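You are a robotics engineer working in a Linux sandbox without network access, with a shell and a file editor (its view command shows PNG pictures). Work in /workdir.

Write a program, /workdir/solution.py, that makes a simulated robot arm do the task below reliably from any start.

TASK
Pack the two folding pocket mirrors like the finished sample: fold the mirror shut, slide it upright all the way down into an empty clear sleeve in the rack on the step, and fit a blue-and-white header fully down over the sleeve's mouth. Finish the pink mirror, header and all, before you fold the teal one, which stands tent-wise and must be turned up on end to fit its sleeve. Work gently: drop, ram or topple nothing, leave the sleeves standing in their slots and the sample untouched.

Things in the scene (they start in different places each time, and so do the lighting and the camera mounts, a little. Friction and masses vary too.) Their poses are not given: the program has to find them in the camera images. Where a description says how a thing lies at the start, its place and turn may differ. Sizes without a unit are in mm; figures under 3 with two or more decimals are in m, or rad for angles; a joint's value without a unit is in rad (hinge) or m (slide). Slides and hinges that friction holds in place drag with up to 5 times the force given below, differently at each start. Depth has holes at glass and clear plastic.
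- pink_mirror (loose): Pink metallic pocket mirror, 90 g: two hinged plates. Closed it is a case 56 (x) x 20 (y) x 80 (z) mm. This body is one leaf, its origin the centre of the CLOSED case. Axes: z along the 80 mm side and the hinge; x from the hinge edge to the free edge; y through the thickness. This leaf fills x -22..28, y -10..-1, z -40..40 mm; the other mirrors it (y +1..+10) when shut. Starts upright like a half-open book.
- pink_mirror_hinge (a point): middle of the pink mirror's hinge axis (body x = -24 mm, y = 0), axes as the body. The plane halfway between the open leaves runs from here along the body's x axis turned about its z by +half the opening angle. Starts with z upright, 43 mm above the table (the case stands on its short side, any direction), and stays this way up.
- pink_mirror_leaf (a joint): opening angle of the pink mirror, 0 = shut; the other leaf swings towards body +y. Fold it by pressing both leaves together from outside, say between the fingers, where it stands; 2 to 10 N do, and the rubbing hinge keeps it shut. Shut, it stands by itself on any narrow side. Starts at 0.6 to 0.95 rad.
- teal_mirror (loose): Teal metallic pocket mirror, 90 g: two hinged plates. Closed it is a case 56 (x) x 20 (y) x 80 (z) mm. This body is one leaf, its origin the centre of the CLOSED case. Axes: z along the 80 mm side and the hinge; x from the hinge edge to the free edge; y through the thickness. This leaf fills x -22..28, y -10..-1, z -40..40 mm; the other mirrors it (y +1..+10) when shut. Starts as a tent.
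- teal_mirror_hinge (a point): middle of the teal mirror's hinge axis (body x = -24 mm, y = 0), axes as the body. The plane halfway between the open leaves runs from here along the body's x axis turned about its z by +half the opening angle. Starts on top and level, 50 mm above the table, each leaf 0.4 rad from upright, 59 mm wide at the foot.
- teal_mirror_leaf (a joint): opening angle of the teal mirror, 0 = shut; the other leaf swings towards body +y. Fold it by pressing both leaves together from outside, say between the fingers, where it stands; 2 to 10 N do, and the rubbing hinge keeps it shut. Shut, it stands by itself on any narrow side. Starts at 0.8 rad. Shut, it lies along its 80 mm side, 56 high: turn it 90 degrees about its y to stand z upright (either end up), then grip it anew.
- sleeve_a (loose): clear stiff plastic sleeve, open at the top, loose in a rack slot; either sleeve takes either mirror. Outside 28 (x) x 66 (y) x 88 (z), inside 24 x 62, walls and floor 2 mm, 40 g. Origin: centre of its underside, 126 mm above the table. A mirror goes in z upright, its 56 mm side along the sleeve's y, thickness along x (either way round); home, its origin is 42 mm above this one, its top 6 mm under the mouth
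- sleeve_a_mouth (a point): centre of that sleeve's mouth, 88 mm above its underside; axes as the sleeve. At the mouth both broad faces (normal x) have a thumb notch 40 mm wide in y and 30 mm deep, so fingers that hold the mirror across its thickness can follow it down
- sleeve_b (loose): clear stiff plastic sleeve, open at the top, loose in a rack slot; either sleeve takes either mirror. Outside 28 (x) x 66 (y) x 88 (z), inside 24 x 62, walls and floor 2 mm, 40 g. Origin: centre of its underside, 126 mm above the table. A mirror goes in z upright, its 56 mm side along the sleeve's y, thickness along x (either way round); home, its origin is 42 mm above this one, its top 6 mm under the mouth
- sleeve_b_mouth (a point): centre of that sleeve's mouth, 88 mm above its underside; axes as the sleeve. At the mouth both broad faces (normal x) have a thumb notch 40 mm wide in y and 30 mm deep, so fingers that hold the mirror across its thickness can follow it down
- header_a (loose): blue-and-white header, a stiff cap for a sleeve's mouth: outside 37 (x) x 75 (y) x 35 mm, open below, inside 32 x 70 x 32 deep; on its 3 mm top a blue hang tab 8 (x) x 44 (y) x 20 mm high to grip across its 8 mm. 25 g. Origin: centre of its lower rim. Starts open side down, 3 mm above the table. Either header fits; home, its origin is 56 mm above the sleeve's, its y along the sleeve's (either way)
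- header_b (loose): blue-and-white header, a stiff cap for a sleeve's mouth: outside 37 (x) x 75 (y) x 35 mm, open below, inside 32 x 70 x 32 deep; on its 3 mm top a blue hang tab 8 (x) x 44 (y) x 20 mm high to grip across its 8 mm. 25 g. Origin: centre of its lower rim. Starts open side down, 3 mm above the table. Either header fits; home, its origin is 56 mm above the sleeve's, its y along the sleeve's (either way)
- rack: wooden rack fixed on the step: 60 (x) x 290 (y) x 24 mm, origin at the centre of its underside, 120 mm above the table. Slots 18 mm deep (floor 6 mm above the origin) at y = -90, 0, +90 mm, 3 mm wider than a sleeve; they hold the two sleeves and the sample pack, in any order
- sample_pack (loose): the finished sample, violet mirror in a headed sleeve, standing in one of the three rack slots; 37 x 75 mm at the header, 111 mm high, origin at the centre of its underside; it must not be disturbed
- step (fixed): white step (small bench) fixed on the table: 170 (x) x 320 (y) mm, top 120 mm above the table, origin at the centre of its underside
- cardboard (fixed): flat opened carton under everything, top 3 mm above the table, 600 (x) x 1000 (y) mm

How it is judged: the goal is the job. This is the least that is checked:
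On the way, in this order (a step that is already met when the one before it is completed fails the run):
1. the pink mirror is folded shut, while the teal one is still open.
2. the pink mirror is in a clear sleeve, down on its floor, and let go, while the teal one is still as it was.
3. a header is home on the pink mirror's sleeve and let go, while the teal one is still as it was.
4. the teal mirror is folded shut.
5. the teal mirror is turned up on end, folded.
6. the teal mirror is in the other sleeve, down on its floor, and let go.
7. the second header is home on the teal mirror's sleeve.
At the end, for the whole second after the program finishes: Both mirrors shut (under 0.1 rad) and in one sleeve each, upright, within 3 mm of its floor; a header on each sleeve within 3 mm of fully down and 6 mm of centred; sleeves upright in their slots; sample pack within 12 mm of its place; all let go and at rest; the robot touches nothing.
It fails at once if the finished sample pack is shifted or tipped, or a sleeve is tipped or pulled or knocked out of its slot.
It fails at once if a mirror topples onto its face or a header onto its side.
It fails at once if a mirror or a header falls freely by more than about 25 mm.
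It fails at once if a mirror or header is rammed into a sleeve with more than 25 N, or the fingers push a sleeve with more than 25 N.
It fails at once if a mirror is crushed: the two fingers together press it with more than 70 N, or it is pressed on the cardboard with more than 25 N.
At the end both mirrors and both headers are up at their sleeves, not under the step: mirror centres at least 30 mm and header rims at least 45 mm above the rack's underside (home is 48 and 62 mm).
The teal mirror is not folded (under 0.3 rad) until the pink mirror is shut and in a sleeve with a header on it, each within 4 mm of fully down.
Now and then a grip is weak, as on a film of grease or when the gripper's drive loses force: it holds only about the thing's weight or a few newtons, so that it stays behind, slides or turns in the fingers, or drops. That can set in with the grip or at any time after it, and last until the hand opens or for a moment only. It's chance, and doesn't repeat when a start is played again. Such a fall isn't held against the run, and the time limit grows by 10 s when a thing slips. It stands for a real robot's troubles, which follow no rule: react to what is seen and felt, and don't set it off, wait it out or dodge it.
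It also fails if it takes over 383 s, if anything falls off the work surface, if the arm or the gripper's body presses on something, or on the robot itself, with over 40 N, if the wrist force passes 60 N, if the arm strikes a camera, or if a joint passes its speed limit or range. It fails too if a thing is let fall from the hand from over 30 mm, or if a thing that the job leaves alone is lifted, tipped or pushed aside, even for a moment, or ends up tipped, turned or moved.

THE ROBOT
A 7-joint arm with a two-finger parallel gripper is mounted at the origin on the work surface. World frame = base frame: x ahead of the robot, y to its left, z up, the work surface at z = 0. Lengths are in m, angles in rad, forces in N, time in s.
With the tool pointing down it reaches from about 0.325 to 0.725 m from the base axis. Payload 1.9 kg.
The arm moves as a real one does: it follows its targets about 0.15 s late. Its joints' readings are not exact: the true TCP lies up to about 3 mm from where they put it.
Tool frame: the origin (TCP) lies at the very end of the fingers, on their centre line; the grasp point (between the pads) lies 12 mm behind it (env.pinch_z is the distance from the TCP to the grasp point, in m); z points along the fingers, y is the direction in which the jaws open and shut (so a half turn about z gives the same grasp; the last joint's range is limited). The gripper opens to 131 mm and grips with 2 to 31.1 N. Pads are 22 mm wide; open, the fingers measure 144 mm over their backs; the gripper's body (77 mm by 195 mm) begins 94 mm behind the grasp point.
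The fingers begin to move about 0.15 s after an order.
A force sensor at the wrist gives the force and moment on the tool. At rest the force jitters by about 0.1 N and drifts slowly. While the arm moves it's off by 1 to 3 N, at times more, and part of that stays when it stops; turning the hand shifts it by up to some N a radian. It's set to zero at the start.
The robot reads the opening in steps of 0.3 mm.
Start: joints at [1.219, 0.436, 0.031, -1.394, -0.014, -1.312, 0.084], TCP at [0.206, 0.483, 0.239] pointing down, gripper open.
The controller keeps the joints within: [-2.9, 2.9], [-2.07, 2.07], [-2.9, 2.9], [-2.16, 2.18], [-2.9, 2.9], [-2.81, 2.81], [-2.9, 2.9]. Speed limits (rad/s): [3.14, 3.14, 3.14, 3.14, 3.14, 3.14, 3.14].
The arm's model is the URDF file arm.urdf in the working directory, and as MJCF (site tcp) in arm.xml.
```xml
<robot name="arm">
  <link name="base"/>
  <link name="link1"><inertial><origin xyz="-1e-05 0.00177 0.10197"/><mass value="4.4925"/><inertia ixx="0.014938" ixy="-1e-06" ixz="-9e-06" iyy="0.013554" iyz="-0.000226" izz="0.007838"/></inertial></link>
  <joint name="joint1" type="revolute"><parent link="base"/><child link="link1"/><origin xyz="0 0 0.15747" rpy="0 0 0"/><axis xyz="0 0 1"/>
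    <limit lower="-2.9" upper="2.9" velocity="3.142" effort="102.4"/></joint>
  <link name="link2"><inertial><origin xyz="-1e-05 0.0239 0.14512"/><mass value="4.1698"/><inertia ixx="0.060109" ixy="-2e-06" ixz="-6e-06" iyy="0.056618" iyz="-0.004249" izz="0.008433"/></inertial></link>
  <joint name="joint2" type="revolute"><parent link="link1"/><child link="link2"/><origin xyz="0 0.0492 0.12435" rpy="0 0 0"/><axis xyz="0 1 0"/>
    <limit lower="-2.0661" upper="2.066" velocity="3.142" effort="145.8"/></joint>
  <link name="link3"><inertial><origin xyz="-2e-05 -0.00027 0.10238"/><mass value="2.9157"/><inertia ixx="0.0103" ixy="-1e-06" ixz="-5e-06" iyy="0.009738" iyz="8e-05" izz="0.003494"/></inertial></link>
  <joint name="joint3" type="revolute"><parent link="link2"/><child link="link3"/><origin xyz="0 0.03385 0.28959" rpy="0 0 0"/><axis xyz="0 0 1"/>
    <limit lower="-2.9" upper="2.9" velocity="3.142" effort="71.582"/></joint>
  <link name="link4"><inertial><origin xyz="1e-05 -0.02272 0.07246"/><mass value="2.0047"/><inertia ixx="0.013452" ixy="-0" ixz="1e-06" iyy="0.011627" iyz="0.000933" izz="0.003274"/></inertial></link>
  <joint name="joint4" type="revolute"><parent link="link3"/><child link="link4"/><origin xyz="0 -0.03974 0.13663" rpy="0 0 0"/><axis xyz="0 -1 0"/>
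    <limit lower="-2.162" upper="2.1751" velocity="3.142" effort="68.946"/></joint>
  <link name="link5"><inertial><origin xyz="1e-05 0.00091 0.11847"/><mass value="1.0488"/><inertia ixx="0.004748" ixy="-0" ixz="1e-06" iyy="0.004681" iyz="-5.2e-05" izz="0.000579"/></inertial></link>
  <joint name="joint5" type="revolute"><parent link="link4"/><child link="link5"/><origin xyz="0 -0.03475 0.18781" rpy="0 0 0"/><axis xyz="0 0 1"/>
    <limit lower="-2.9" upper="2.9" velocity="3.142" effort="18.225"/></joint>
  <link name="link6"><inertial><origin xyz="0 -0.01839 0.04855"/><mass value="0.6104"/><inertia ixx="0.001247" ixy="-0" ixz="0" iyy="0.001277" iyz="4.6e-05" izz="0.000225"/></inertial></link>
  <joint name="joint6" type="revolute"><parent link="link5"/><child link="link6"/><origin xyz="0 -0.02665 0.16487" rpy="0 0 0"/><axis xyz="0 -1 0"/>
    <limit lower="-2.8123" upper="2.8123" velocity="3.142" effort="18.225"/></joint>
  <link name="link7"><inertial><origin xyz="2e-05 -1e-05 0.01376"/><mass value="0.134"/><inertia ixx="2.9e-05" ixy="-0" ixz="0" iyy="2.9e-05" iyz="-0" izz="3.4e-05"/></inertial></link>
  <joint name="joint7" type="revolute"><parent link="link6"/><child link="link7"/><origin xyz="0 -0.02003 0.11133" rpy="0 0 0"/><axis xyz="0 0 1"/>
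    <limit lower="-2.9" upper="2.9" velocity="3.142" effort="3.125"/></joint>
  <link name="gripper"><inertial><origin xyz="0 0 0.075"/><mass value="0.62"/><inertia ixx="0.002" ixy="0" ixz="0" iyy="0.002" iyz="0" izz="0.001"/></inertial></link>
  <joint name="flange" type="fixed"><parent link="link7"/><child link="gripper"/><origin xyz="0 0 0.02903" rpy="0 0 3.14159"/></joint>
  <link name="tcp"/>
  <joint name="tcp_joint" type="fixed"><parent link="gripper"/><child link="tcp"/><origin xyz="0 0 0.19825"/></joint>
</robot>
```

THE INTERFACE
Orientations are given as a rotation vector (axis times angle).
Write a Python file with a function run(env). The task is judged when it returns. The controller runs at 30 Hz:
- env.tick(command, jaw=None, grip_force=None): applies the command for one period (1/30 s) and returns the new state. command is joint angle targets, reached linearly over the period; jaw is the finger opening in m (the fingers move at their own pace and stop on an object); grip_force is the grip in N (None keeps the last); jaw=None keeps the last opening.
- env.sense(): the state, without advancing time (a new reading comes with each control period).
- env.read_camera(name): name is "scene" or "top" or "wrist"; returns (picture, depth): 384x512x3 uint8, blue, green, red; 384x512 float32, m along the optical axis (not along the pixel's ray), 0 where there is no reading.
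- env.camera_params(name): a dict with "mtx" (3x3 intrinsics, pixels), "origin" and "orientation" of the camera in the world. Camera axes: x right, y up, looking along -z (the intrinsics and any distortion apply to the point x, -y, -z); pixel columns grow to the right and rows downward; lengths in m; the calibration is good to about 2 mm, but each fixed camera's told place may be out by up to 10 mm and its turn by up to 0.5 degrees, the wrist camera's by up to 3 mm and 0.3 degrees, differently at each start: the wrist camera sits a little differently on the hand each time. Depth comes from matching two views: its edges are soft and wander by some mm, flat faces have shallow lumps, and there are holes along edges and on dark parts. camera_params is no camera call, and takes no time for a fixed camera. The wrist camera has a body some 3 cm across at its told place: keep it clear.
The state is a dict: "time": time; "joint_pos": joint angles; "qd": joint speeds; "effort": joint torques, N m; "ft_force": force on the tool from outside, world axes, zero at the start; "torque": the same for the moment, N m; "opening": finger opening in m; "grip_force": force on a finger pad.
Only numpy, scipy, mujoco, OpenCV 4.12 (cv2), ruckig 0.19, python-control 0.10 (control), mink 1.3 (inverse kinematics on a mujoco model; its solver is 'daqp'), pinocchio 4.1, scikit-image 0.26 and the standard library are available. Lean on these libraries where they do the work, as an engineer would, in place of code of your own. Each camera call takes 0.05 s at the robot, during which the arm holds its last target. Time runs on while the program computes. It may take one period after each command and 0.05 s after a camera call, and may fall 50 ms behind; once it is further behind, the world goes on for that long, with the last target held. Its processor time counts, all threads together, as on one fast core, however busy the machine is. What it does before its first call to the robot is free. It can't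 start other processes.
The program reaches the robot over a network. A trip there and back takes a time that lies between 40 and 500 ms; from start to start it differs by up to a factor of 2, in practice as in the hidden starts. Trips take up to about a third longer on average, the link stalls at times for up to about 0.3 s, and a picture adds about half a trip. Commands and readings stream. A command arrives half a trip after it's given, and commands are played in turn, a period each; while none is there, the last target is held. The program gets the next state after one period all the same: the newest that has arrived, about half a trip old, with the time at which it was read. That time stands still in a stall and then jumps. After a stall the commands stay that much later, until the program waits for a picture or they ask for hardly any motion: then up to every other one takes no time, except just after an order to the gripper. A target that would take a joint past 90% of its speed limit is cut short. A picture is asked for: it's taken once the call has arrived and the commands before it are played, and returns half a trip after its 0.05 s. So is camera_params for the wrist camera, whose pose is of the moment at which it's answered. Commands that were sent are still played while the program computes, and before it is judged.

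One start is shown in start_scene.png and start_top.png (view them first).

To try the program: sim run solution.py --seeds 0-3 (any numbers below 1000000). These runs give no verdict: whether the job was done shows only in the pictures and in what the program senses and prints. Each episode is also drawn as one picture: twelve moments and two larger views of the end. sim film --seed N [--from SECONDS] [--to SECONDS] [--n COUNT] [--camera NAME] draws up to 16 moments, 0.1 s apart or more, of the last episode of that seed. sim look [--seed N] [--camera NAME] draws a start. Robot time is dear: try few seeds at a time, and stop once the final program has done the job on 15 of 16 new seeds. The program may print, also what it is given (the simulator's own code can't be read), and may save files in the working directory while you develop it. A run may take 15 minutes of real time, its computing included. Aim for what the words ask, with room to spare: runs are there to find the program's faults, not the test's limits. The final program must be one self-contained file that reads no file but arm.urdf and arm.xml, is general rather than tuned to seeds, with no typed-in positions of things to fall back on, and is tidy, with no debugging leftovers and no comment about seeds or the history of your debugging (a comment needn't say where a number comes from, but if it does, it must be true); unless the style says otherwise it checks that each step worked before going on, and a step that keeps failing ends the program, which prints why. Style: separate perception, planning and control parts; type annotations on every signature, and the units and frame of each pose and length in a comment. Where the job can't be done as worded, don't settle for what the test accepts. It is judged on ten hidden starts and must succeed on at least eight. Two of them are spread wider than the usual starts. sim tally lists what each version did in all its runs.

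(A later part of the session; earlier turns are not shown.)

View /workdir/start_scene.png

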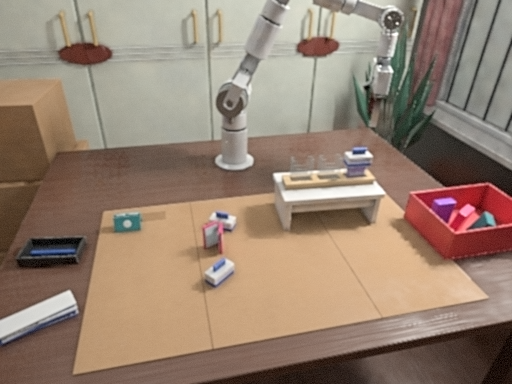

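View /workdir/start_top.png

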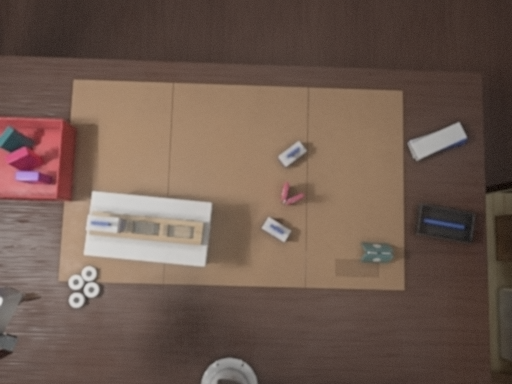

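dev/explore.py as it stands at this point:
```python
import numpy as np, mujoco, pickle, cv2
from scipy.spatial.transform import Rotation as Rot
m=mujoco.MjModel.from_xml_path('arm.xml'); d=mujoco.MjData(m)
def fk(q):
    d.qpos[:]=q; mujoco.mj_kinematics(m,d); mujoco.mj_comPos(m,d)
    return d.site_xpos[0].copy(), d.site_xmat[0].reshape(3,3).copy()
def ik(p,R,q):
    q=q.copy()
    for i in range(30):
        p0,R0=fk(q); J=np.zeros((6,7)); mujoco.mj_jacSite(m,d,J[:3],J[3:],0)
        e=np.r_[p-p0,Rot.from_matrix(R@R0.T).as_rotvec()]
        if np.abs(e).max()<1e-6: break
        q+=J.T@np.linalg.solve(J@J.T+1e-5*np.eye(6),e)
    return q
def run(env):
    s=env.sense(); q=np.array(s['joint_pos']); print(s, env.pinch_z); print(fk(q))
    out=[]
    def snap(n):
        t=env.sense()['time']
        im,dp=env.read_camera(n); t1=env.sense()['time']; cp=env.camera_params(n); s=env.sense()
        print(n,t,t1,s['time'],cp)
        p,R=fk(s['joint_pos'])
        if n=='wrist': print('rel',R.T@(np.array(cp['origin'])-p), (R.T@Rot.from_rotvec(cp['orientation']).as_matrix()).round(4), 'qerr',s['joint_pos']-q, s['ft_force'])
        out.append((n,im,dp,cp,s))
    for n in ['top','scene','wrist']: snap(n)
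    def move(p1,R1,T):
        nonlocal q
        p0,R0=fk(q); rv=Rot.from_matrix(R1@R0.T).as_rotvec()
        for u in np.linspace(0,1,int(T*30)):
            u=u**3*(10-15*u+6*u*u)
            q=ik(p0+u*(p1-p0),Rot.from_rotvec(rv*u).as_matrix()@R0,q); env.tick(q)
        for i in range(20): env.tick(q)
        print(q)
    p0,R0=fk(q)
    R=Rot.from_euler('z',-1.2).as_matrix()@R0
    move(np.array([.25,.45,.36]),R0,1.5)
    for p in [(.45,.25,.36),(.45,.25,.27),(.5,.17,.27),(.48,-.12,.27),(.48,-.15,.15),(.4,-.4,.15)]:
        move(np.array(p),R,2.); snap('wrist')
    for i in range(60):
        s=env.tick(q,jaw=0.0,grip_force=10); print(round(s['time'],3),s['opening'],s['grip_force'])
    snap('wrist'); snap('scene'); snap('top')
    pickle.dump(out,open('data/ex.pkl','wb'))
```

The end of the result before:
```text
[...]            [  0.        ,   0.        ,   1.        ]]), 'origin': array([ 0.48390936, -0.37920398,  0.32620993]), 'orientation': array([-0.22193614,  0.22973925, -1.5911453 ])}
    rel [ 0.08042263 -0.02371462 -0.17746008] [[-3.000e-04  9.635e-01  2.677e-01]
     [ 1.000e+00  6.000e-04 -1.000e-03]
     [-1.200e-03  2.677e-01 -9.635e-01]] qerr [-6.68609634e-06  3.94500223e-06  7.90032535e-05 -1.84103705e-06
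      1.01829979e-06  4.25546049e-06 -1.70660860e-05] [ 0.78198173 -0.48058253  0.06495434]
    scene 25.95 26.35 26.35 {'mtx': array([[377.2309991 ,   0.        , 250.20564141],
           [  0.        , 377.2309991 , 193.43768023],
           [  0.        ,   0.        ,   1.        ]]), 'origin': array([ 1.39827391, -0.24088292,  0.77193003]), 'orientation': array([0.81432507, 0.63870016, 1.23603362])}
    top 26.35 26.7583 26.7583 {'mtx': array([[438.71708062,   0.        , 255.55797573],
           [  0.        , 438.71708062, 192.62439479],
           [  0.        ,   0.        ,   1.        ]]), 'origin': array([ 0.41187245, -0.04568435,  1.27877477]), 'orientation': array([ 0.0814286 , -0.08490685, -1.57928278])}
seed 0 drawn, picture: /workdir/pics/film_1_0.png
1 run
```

```bash
cd /workdir; cat > dev/show.py <<'E'
import pickle,cv2,numpy as np
from scipy.spatial.transform import Rotation as Rot
o=pickle.load(open('data/ex.pkl','rb'))
def cloud(dp,cp):
    K=cp['mtx'];v,u=np.mgrid[:384,:512]
    P=np.stack([(u-K[0,2])/K[0,0]*dp,-(v-K[1,2])/K[1,1]*dp,-dp],-1)
    return P@Rot.from_rotvec(cp['orientation']).as_matrix().T+cp['origin']
t=[]
for n,im,dp,cp,s in o:
    z=cloud(dp,cp)[...,2]
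    c=cv2.applyColorMap(np.clip((z+.02)/.28*255,0,255).astype('u1'),cv2.COLORMAP_TURBO);c[dp==0]=0
    t.append(np.hstack([im,c]))
    k=(abs(z)<.02)&(dp>0);print(n,np.median(z[k]),z[k].std())
cv2.imwrite('pics/a.png',np.vstack([np.hstack([t[0],t[3]]),np.hstack([t[4],t[5]]),np.hstack([t[6],t[7]]),np.hstack([t[8],t[9]])]))
E
python3 dev/show.py
```

View /workdir/pics/a.png

View /workdir/pics/film_1_0.png

```text
top 0.00943053731291732 0.004085499304168232
scene 0.013497470782403265 0.005063902869637457
wrist 0.0013365225335200126 0.0025032355176601937
wrist 0.00278142877307197 0.0030692721129223976
wrist 0.0027941712467699498 0.002738286001146218
wrist 0.002672752654558741 0.003100078272106617
wrist 0.0023049094088227196 0.0027561903628968826
wrist 0.0026148785698216492 0.0025886215321565165
wrist 0.0022226045438461794 0.0030464973322493166
wrist 0.0022264299789937214 0.002974113193667025
scene 0.013422293657558981 0.005002762734745584
top 0.009507310500169841 0.004161047052177572
```

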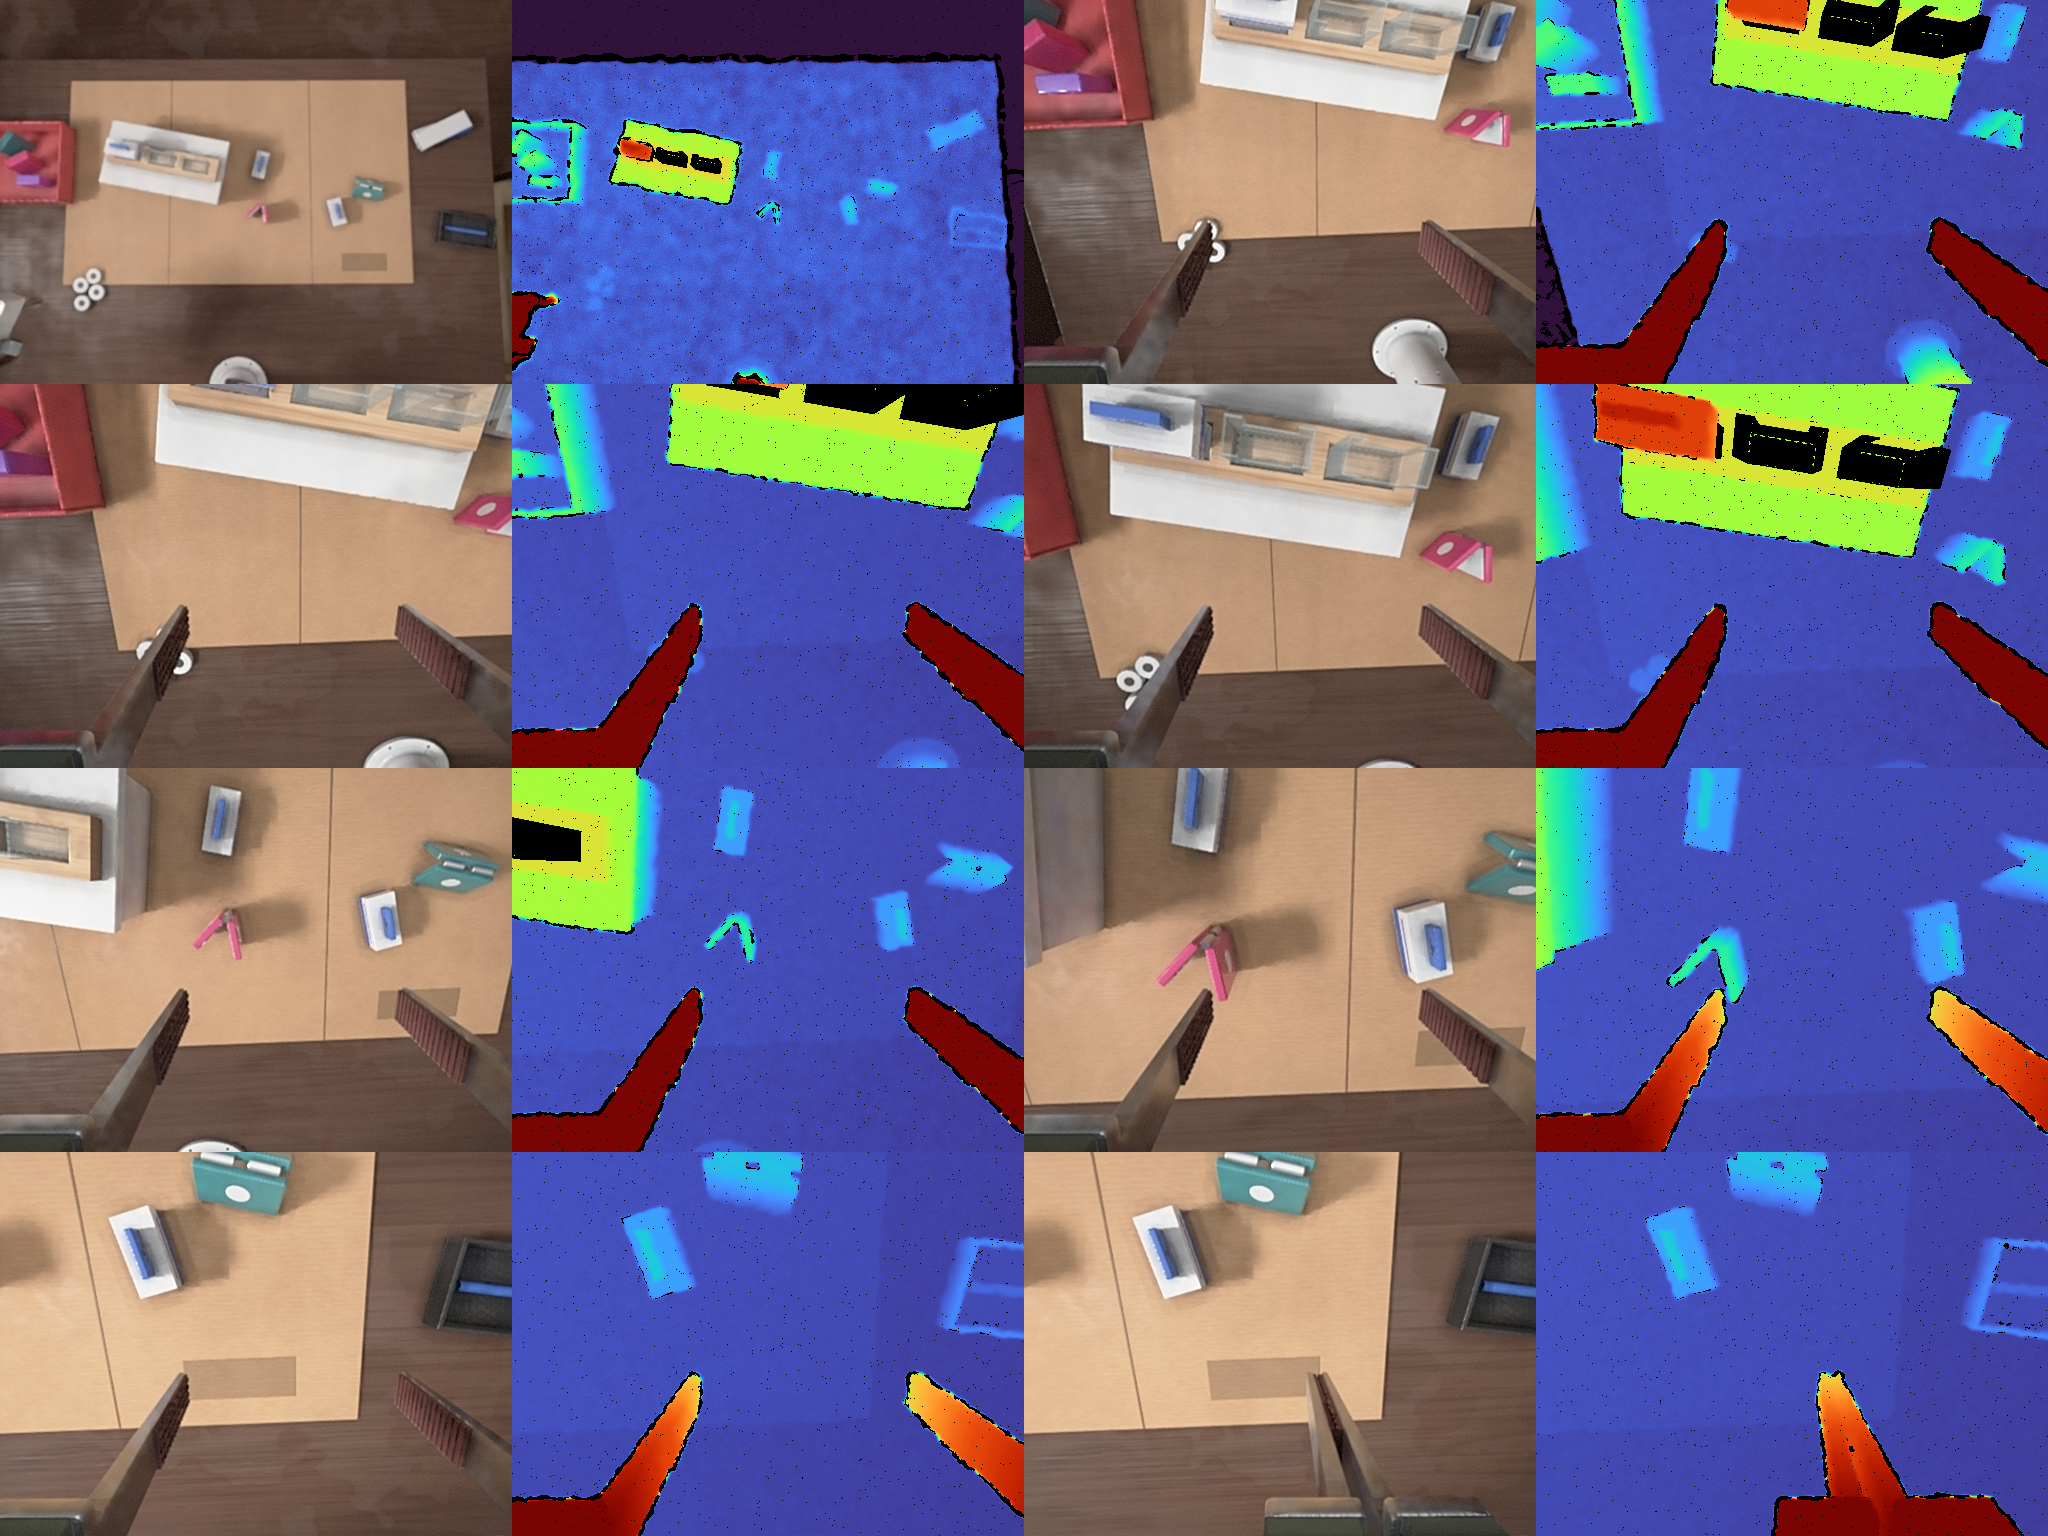

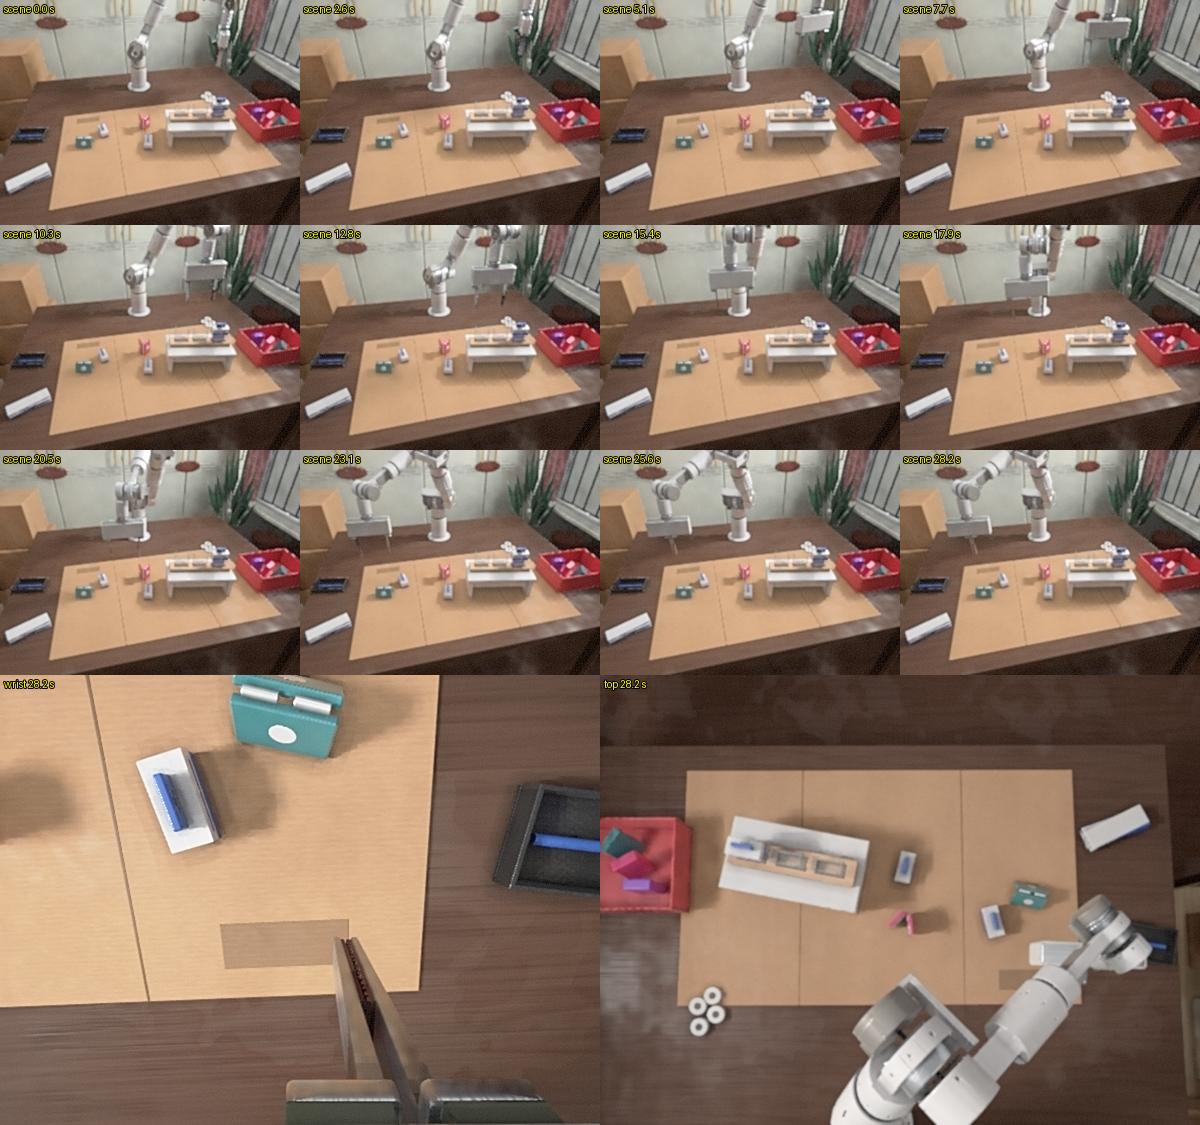

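```bash
cd /workdir; python3 - <<'E'
s=open('dev/explore.py').read()
head=s[:s.index("    p0,R0=fk(q)\n    R=Rot")]
head=head.replace("print(n,t,t1,s['time'],cp)","print(n,t,t1,s['time'])").replace("print(s, env.pinch_z); print(fk(q))","").replace("        print(q)\n","").replace("if n=='wrist': print(","if len(out)==3: print(")
head+='''
    def down(y): return Rot.from_euler('z',y).as_matrix()@np.diag([1.,-1,-1])
    n,im,dp,cp,_=out[0]
    K=cp['mtx'];v,u=np.mgrid[:384,:512]
    P=np.stack([(u-K[0,2])/K[0,0]*dp,-(v-K[1,2])/K[1,1]*dp,-dp],-1)@Rot.from_rotvec(cp['orientation']).as_matrix().T+cp['origin']
    H=cv2.cvtColor(im,cv2.COLOR_BGR2HSV); ok=(dp>0)&(abs(P[...,1])<.46)&(P[...,0]>.25)&(P[...,0]<.8)
    P[...,2]-=np.median(P[ok][:,2])-.003
    st=P[ok&(abs(P[...,2]-.12)<.012)&(H[...,1]<40)][:,:2]; c=np.array(cv2.minAreaRect(st.astype('f4'))[0])
    def blob(lo,hi):
        k=(ok&(H[...,0]>=lo)&(H[...,0]<=hi)&(H[...,1]>60)&(P[...,2]<.1)&(P[...,1]<.2)).astype('u1')
        n,l,s_,_=cv2.connectedComponentsWithStats(cv2.dilate(k,np.ones((5,5)))); return P[(l==1+s_[1:,4].argmax())&(k>0)][:,:2].mean(0)
    pts=[blob(160,177),blob(70,100),blob(105,125)]
    print(c,pts)
    p0,R0=fk(q); move(np.array([.25,.45,.32]),R0,1.)
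    move(np.r_[c,.29],down(1.57),2.); snap('wrist')
    move(np.r_[c,.25],down(1.57),1.); snap('wrist')
    move(np.r_[c,.29],down(0),1.5); snap('wrist')
    move(np.r_[c,.29],down(-1.57),1.5); snap('wrist')
    move(np.r_[c,.25],down(-1.57),1.); snap('wrist')
    move(np.r_[c+[0,.06],.25],down(-1.57),1.); snap('wrist')
    move(np.r_[c+[0,-.3],.27],down(0),2.)
    for p in pts:
        move(np.r_[p-[.05,0],.15],down(0),1.5); snap('wrist')
    pickle.dump(out,open('data/ex_%d.pkl'%(cp['origin'][0]*1e5),'wb'))
'''
open('dev/explore2.py','w').write(head)
E
sim run dev/explore2.py --seeds 5-6; ls data
python3 - <<'E'
import pickle,glob,cv2,numpy as np
for j,f in enumerate(sorted(glob.glob('/workdir/data/ex_*.pkl'))):
    o=pickle.load(open(f,'rb'))
    t=[cv2.resize(o[i][1],None,fx=2,fy=2,interpolation=cv2.INTER_CUBIC) for i in (3,4,7,8)]
    c=[cv2.resize(o[i][1][80:208,180:351],(682,512),interpolation=cv2.INTER_CUBIC) for i in (9,10,11)]
    cv2.imwrite(f'/workdir/pics/b{j}.png',np.vstack([np.hstack(t[:2])[:,:2046],np.hstack(t[2:])[:,:2046],np.hstack(c)]))
E
```

View /workdir/pics/b0.png

```text
seed 5: ran (30.67 s)
  peaks (forces smoothed over 0.04 s; joint_speed as a share of its limit): {'wrist_N': 1.13, 'joint_speed': 0.61}
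  printed:
    top 0.0 0.45 0.45
    scene 0.45 0.7917 0.7917
    wrist 0.7917 1.125 1.3333
    [0.60576981 0.2825703 ] [array([ 0.47045686, -0.32656083]), array([ 0.49656458, -0.03655975]), array([ 0.63510537, -0.06303503])]
    wrist 5.675 6.0333 6.2583
    rel [ 0.08042482 -0.02372033 -0.1774513 ] [[-3.000e-04  9.635e-01  2.677e-01]
     [ 1.000e+00  6.000e-04 -1.000e-03]
     [-1.200e-03  2.677e-01 -9.635e-01]] qerr [-2.90834869e-06 -1.99314593e-05 -7.14565067e-06 -4.52654185e-05
      1.29220538e-05  8.56158080e-06 -2.10425885e-05] [ 0.13930567 -0.28108009 -0.07006567]
    wrist 7.925 8.325 8.525
    wrist 10.6917 11.0 11.2333
    wrist 13.375 13.75 13.95
    wrist 15.6167 15.9417 16.1583
    wrist 17.8333 18.1833 18.375
    wrist 23.2167 23.6167 23.8417
    wrist 26.0 26.35 26.575
    wrist 28.7417 29.0333 29.2667
seed 6: ran (30.88 s)
  peaks (forces smoothed over 0.04 s; joint_speed as a share of its limit): {'wrist_N': 1.01, 'joint_speed': 0.61}
  printed:
    top 0.0 0.25 0.25
    scene 0.25 0.5833 0.5833
    wrist 0.5833 0.925 1.2833
    [0.60102719 0.24323389] [array([ 0.42191548, -0.24171277]), array([ 0.43180703, -0.05250767]), array([ 0.53452591, -0.29604506])]
    wrist 5.5917 5.9833 6.2167
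    rel [ 0.08043394 -0.02372219 -0.17745689] [[-3.000e-04  9.635e-01  2.676e-01]
     [ 1.000e+00  6.000e-04 -1.000e-03]
     [-1.200e-03  2.676e-01 -9.635e-01]] qerr [-1.20138958e-05 -4.24779782e-06 -7.88831413e-06 -5.96608677e-06
      2.55992937e-06  3.14674167e-06 -2.00097662e-05] [-0.34223605  0.13585238  0.04287369]
    wrist 7.8917 8.25 8.4417
    wrist 10.6333 11.0167 11.2333
    wrist 13.4083 13.8083 14.0
    wrist 15.65 15.9917 16.2417
    wrist 17.9417 18.3083 18.5167
    wrist 23.35 23.7417 23.9667
    wrist 26.1333 26.4417 26.6667
    wrist 28.85 29.2 29.4917
seed 5 drawn, picture: /workdir/pics/film_3_5.png
seed 6 drawn, picture: /workdir/pics/film_3_6.png
2 run
ex.pkl
ex_40144.pkl
ex_42684.pkl
```

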